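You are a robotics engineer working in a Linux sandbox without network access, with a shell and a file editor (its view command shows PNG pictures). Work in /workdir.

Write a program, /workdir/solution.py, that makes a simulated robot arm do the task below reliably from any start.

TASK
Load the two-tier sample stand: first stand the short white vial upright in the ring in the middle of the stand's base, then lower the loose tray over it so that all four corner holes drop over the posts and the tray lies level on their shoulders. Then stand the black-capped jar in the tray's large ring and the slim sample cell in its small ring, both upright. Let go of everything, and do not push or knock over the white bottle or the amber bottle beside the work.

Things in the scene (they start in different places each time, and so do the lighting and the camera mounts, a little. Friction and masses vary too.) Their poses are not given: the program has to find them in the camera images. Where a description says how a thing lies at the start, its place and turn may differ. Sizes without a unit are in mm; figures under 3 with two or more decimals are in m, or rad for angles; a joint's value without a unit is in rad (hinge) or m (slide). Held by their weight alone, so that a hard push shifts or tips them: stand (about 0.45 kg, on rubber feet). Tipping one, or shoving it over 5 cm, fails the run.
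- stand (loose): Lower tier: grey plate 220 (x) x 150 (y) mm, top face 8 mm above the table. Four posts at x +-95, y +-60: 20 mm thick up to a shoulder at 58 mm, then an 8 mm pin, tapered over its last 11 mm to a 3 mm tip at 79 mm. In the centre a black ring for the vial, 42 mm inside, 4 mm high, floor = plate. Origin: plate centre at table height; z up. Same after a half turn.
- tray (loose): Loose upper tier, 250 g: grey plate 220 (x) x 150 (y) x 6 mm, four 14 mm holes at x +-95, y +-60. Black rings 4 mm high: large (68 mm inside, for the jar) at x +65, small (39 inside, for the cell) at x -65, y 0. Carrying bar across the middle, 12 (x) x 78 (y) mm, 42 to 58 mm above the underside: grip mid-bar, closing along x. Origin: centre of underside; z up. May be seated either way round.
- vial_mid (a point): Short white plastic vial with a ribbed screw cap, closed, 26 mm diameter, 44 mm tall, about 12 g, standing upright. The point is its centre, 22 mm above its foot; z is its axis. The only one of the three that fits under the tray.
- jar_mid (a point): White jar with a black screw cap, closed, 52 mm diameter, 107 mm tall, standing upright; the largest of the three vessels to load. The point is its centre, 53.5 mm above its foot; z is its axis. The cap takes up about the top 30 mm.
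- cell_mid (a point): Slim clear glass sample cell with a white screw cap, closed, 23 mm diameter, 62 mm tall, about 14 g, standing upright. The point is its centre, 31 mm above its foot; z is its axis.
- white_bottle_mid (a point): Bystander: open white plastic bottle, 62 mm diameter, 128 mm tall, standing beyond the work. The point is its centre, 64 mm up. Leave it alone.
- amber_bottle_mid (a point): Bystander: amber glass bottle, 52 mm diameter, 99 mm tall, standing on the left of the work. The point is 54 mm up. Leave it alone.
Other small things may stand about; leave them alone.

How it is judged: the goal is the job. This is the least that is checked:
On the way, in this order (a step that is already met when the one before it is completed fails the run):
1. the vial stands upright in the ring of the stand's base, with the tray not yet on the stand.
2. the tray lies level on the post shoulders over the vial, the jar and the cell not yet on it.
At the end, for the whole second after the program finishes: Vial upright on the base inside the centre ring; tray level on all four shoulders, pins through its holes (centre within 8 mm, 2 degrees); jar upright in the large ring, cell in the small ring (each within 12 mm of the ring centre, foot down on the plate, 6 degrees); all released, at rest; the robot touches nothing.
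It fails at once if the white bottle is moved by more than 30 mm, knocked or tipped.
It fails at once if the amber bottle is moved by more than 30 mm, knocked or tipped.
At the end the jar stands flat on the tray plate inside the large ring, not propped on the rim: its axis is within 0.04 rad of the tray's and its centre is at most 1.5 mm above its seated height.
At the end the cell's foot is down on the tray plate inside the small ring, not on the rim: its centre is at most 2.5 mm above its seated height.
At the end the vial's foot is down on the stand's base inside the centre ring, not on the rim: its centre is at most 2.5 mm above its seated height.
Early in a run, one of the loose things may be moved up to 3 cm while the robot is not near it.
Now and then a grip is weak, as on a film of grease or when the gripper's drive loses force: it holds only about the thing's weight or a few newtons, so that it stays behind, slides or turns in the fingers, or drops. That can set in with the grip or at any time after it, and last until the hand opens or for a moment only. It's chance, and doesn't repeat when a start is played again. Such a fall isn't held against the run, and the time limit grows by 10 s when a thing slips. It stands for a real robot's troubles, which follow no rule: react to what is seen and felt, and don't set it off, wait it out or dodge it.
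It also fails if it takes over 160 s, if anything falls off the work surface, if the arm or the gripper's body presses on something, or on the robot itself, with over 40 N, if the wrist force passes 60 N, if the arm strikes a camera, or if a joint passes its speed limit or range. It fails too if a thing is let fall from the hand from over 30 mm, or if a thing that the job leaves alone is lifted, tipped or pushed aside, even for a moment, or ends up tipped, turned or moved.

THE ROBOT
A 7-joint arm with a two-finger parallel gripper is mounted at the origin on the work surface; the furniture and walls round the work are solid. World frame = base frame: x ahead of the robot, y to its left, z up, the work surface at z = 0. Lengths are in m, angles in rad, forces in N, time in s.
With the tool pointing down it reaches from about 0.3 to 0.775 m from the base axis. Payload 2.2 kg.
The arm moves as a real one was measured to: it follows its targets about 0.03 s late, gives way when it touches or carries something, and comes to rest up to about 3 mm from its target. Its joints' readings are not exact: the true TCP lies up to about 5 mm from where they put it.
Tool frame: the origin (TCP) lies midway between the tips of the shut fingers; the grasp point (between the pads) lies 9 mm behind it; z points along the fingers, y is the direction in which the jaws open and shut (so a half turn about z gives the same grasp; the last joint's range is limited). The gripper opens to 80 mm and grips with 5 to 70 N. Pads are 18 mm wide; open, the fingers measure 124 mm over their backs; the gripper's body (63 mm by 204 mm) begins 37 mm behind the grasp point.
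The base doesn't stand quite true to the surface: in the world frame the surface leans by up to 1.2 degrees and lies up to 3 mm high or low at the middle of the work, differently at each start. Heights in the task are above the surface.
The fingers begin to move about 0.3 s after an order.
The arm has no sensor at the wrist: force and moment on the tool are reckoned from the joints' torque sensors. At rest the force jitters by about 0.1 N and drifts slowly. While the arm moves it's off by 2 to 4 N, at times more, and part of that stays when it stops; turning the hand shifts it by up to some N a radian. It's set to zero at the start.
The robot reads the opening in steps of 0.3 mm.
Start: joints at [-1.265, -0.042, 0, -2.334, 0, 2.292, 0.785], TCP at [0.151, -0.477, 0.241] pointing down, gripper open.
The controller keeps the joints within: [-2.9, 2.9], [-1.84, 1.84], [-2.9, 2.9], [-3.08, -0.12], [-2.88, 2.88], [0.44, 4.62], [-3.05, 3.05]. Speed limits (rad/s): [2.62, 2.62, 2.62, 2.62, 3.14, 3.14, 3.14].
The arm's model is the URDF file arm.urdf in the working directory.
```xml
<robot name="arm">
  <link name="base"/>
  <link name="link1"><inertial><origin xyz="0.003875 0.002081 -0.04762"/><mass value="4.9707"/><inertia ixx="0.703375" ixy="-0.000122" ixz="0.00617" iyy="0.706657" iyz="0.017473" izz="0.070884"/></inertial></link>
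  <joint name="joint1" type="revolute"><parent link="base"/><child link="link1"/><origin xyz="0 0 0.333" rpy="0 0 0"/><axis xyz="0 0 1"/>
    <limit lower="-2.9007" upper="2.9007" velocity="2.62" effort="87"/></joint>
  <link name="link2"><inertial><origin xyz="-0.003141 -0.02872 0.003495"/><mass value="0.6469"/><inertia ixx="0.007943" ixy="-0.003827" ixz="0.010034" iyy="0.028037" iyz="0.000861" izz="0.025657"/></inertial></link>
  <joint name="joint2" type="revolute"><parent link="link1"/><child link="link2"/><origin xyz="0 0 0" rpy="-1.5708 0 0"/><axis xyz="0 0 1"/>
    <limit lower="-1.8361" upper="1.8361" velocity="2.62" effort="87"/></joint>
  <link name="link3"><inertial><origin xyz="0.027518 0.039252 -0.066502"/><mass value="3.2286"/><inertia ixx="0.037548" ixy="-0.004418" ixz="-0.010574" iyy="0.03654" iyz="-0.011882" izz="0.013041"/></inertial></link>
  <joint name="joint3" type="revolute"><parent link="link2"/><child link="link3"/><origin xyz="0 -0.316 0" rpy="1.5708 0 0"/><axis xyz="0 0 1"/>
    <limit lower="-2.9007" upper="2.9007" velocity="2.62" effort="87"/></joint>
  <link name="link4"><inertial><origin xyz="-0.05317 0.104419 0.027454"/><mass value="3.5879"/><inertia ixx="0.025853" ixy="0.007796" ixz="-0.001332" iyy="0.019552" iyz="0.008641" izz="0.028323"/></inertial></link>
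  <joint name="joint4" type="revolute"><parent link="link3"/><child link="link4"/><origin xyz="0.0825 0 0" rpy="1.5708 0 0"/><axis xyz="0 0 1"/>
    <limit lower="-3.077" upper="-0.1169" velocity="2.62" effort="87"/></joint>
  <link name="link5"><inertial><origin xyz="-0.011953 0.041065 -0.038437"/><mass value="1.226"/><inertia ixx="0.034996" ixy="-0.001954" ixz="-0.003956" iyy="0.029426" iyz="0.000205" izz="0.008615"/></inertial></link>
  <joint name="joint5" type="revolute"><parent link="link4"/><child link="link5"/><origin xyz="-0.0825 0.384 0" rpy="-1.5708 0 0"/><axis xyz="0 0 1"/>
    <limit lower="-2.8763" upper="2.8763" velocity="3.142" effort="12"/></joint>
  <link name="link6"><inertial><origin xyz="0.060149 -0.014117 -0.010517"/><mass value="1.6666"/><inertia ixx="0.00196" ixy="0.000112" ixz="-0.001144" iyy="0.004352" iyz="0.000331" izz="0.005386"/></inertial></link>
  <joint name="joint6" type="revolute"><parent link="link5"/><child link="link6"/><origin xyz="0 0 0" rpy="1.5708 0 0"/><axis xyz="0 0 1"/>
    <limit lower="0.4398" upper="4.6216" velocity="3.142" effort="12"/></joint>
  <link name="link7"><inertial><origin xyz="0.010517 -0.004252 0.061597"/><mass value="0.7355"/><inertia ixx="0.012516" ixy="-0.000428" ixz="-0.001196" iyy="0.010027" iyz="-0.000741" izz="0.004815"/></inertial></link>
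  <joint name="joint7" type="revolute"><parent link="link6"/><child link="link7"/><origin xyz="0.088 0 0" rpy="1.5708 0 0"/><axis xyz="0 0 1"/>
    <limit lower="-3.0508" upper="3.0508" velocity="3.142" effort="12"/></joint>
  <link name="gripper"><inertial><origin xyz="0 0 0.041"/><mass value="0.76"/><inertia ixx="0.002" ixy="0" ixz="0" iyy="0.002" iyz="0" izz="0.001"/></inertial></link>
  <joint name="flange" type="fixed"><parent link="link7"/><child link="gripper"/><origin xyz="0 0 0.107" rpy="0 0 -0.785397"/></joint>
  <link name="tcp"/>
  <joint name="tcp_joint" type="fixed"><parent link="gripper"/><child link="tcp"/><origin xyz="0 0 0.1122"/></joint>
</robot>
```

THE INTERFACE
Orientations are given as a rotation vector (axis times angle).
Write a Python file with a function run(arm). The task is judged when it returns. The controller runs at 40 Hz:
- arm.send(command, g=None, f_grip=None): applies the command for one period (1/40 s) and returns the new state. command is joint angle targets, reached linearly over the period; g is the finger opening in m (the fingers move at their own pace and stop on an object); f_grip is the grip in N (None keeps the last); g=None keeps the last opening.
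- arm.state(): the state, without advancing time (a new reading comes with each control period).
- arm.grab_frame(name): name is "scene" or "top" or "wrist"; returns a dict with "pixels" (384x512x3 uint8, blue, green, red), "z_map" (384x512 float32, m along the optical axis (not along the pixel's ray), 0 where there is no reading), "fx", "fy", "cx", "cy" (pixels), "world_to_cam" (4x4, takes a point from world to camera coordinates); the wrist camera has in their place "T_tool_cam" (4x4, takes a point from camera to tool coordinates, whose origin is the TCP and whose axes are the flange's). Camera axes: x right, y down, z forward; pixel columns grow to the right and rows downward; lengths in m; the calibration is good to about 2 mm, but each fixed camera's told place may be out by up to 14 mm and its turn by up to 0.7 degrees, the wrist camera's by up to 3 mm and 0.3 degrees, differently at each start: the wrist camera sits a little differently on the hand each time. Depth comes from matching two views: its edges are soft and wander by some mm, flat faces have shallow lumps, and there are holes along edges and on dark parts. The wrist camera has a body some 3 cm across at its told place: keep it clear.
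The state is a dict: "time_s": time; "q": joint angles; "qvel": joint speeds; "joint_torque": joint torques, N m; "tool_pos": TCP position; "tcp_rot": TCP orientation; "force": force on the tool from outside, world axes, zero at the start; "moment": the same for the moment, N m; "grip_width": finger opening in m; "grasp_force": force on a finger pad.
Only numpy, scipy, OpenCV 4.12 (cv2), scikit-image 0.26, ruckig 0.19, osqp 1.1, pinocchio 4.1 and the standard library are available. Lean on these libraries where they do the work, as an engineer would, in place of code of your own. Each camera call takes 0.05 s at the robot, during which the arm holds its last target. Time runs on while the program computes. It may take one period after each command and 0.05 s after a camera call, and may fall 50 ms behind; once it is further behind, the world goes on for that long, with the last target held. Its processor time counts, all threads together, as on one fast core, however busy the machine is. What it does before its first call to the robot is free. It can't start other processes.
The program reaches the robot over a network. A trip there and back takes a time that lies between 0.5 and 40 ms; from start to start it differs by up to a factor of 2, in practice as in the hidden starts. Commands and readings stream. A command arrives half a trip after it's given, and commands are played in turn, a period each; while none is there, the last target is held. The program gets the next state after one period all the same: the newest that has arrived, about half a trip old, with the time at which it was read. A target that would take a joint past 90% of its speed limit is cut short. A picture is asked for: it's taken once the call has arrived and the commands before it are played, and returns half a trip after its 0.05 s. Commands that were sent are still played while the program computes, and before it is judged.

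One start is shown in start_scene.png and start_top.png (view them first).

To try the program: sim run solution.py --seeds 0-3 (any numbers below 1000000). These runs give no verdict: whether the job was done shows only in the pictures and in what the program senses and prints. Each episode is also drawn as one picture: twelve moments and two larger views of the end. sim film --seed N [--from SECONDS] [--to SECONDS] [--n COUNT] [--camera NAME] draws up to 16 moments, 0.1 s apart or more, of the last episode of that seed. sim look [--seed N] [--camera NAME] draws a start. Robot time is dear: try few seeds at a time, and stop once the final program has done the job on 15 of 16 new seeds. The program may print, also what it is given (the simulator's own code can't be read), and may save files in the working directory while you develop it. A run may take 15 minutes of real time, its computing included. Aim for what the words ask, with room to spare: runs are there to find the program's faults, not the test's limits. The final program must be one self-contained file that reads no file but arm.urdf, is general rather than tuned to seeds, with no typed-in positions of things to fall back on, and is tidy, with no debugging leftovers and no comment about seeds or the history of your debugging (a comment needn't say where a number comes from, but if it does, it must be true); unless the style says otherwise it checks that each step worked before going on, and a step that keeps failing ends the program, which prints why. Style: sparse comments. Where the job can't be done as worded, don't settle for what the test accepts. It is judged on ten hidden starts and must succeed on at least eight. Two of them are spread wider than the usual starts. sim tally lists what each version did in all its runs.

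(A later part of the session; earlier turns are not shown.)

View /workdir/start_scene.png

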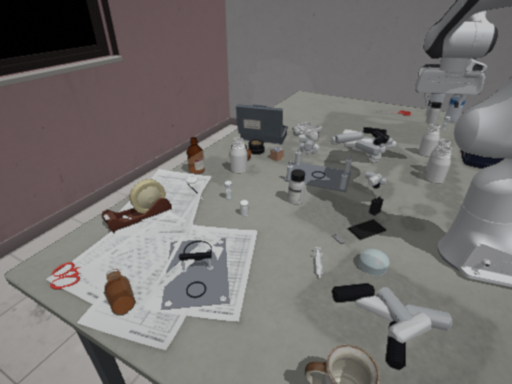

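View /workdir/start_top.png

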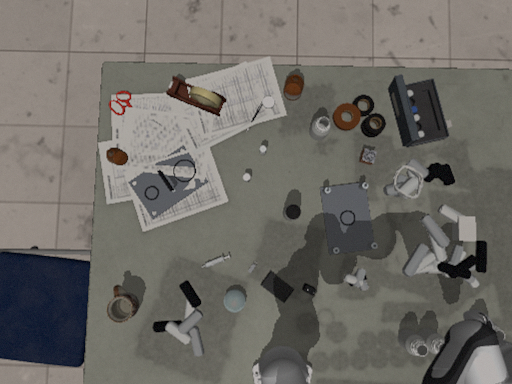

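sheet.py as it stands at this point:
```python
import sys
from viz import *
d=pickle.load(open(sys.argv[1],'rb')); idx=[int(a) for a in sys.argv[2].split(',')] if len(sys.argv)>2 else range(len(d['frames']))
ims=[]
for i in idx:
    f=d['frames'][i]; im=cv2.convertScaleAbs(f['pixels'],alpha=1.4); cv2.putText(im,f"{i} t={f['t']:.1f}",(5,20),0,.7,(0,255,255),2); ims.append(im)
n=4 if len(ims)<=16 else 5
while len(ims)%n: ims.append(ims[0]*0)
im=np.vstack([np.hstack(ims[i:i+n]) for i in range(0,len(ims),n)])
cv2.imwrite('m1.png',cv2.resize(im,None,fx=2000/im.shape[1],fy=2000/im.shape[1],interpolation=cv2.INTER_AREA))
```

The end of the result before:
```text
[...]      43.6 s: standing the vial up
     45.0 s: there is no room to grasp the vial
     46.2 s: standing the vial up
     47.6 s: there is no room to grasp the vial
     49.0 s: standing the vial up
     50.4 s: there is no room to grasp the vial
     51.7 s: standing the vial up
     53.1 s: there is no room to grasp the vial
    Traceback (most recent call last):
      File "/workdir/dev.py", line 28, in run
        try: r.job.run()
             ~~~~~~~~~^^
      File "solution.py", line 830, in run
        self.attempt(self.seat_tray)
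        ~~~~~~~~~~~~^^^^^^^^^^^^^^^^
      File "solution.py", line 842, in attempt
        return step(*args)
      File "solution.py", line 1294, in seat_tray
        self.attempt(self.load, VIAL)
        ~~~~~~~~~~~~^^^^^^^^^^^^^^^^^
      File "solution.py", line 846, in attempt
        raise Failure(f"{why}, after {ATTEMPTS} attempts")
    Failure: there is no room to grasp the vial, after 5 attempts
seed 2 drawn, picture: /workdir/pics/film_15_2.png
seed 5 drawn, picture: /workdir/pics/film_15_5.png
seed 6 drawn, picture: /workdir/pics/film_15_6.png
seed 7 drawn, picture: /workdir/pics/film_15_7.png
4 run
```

```bash
cd /workdir; ls -la data; sim film --seed 5 --from 19 --to 50 --n 16 --camera wrist; python3 sheet.py data/r_23161861_1686.pkl 20,21,22,23,24,25,26,27; cp m1.png m2.png; python3 -c "
import pickle
for n in ('23161861_1686','23162260_1691','23162347_1690'):
  d=pickle.load(open(f'data/r_{n}.pkl','rb')); print([(i,round(f['t'])) for i,f in enumerate(d['frames'])])"; python3 sheet.py data/r_23162260_1691.pkl $(seq -s, 15 34)
```

View /workdir/m1.png

View /workdir/m2.png

```text
total 400624
drwxr-xr-x 2 agent agent     4096 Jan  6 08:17 .
drwxr-xr-x 5 agent agent     4096 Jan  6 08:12 ..
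-rw-r--r-- 1 agent agent  4129955 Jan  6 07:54 p0.pkl
-rw-r--r-- 1 agent agent 30405922 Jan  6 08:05 r_22705188.pkl
-rw-r--r-- 1 agent agent 30400324 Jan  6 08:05 r_22718766.pkl
-rw-r--r-- 1 agent agent 12860123 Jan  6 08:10 r_23007650.pkl
-rw-r--r-- 1 agent agent 17579403 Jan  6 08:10 r_23054976.pkl
-rw-r--r-- 1 agent agent 31769573 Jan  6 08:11 r_23078734.pkl
-rw-r--r-- 1 agent agent 31787611 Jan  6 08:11 r_23092010.pkl
-rw-r--r-- 1 agent agent 67108864 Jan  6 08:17 r_23161859_1689.pkl
-rw-r--r-- 1 agent agent 44331067 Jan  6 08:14 r_23161861_1686.pkl
-rw-r--r-- 1 agent agent 55109043 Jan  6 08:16 r_23162260_1691.pkl
-rw-r--r-- 1 agent agent 39738685 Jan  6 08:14 r_23162347_1690.pkl
-rw-r--r-- 1 agent agent 11245486 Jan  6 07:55 s0.pkl
-rw-r--r-- 1 agent agent 11245486 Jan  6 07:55 s1.pkl
-rw-r--r-- 1 agent agent 11245486 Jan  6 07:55 s2.pkl
-rw-r--r-- 1 agent agent 11245486 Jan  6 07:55 s3.pkl
picture: /workdir/pics/part_0_5.png
[(0, 2), (1, 3), (2, 4), (3, 5), (4, 6), (5, 7), (6, 11), (7, 15), (8, 16), (9, 21), (10, 23), (11, 25), (12, 29), (13, 33), (14, 38), (15, 40), (16, 44), (17, 47), (18, 52), (19, 53), (20, 57), (21, 60), (22, 62), (23, 63), (24, 64), (25, 66), (26, 67), (27, 68), (28, 70), (29, 71), (30, 72)]
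[(0, 2), (1, 3), (2, 4), (3, 5), (4, 6), (5, 7), (6, 11), (7, 15), (8, 17), (9, 23), (10, 24), (11, 26), (12, 30), (13, 34), (14, 40), (15, 41), (16, 45), (17, 48), (18, 50), (19, 52), (20, 53), (21, 54), (22, 59), (23, 65), (24, 71), (25, 75), (26, 78), (27, 80), (28, 85), (29, 88), (30, 93), (31, 97), (32, 100), (33, 102), (34, 106), (35, 110), (36, 113), (37, 115)]
[(0, 2), (1, 3), (2, 4), (3, 5), (4, 6), (5, 7), (6, 11), (7, 15), (8, 17), (9, 22), (10, 24), (11, 26), (12, 30), (13, 33), (14, 35), (15, 37), (16, 38), (17, 39), (18, 41), (19, 42), (20, 44), (21, 45), (22, 46), (23, 48), (24, 49), (25, 50), (26, 52), (27, 53)]
```

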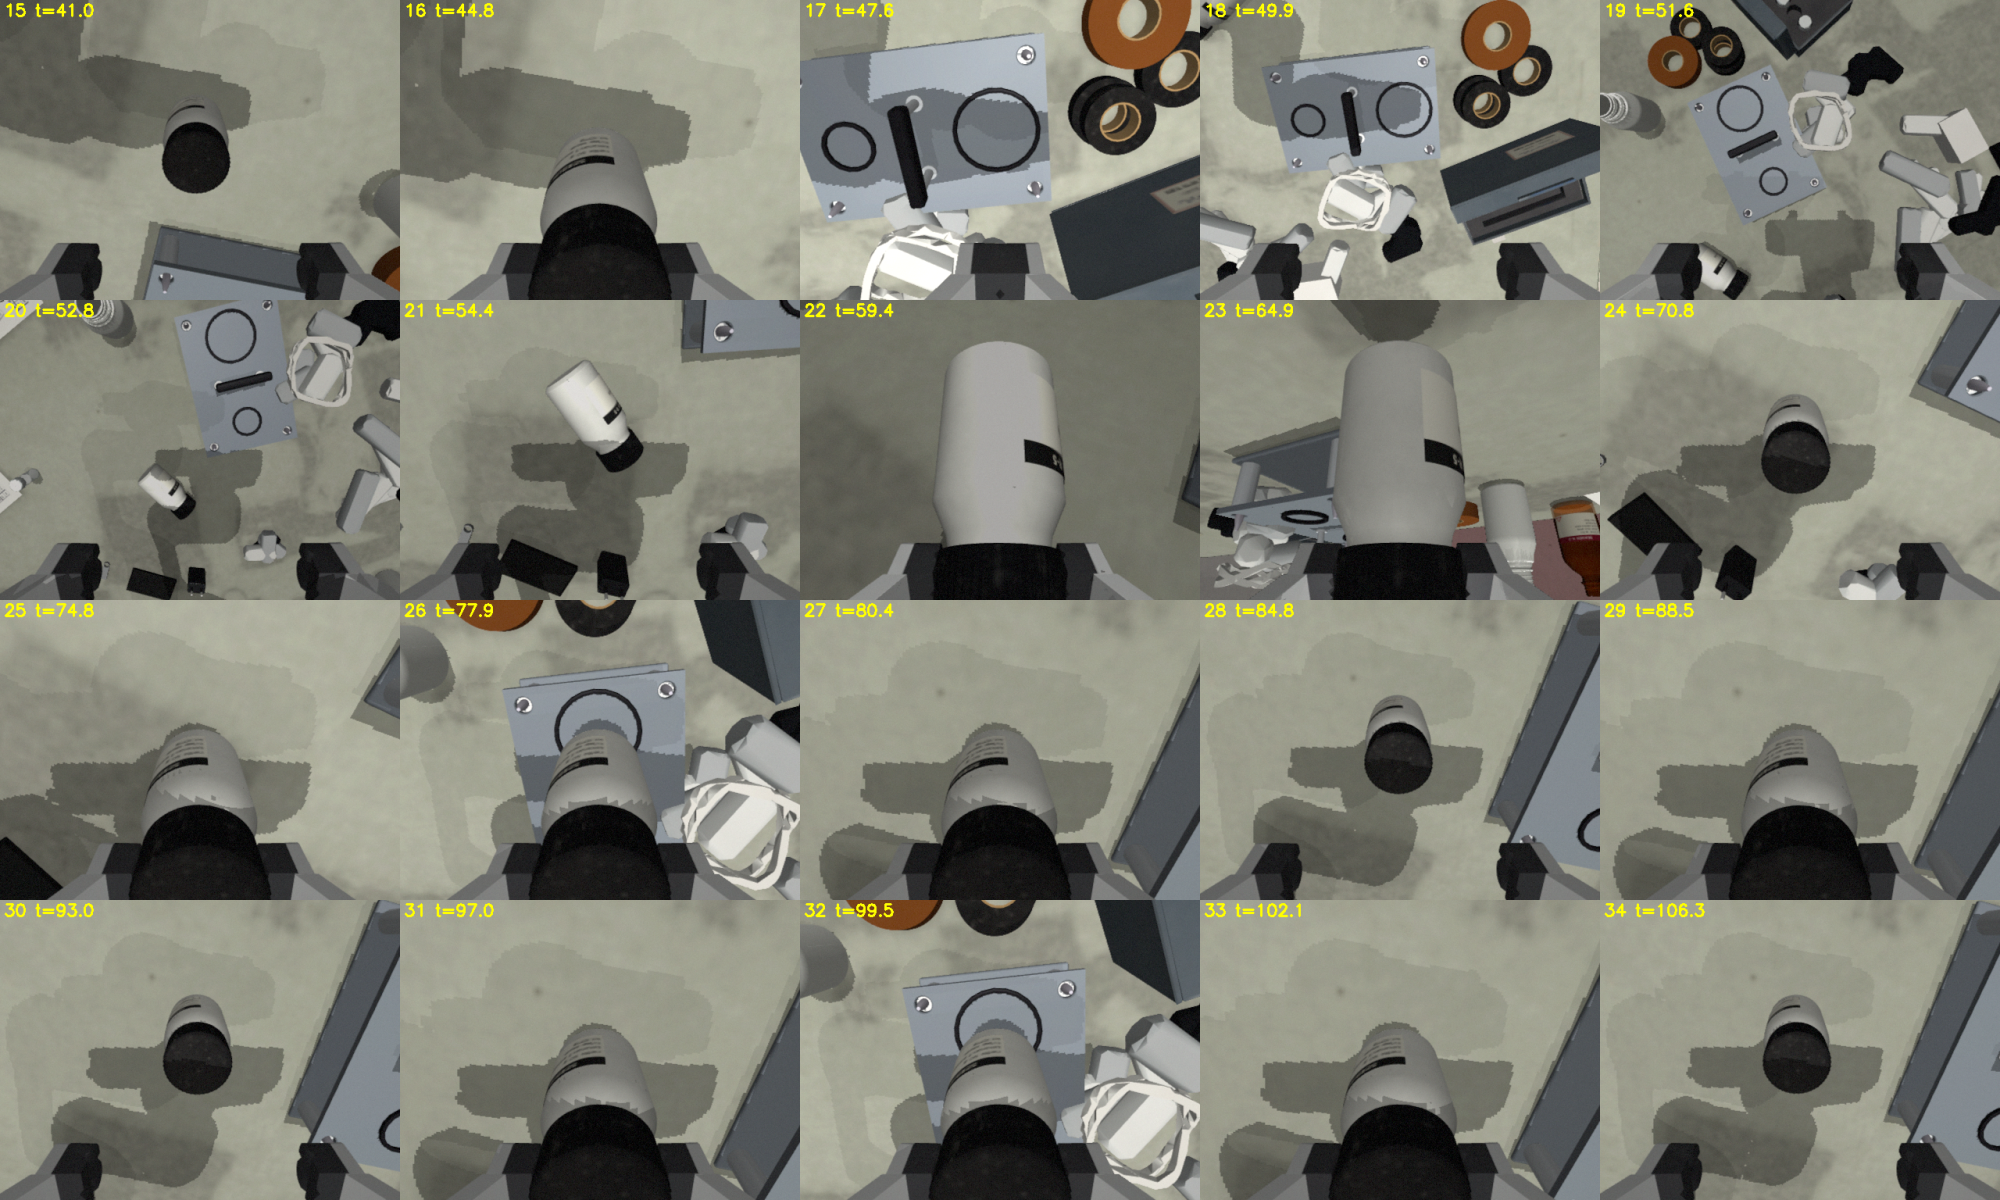

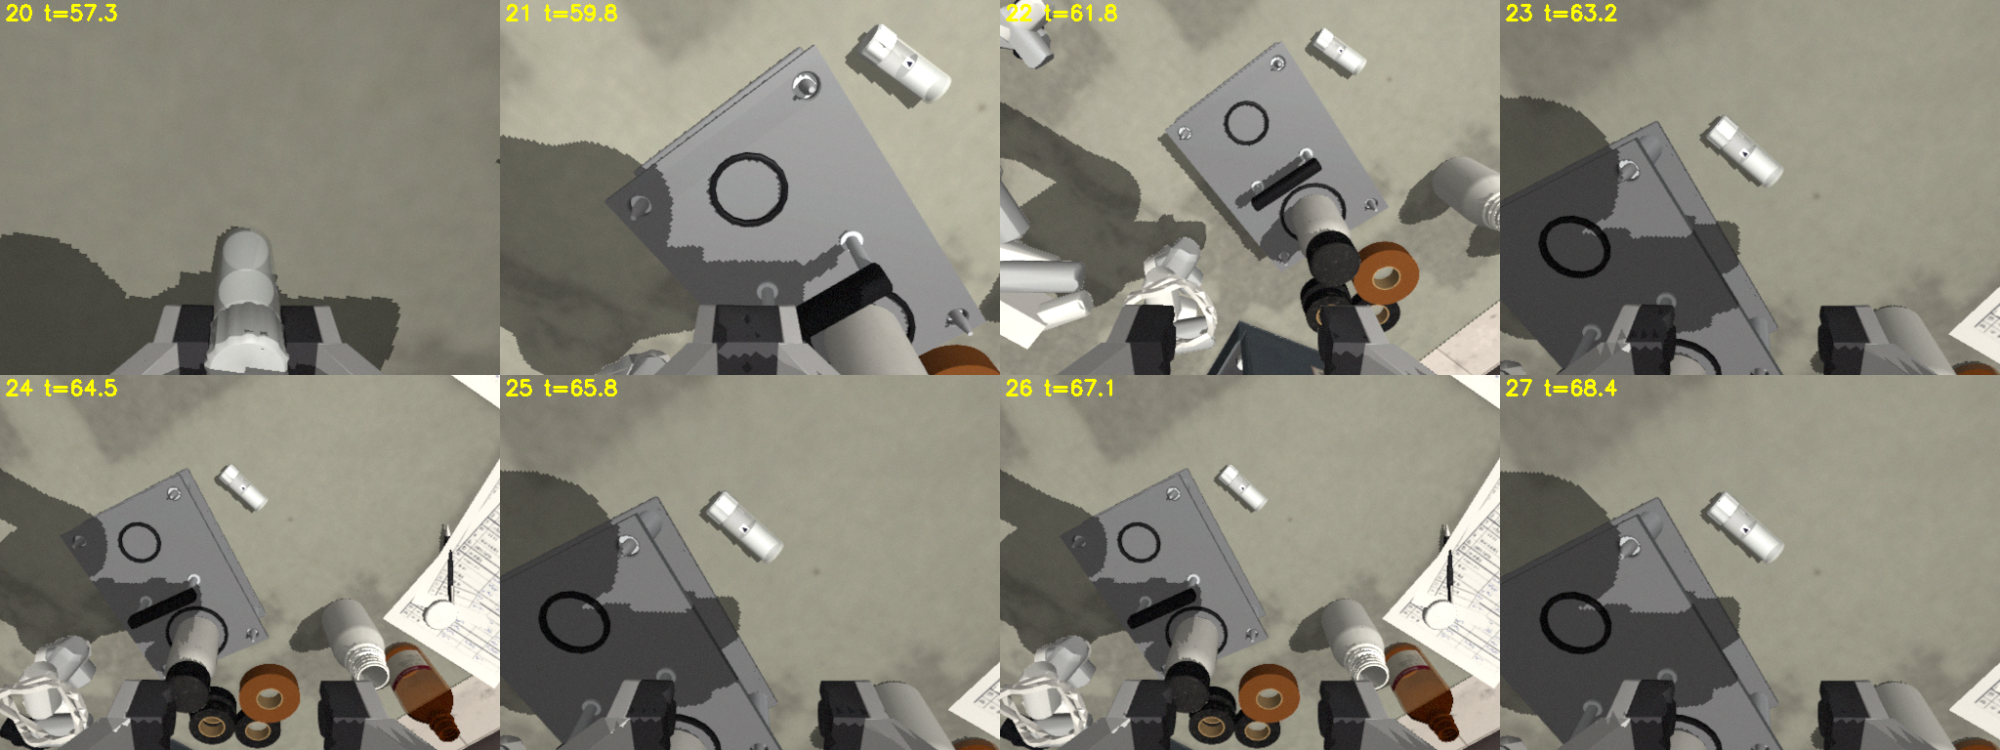

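```bash
cd /workdir; python3 sheet.py data/r_23162347_1690.pkl $(seq -s, 12 19)
```

View /workdir/m1.png

View /workdir/pics/part_0_5.png

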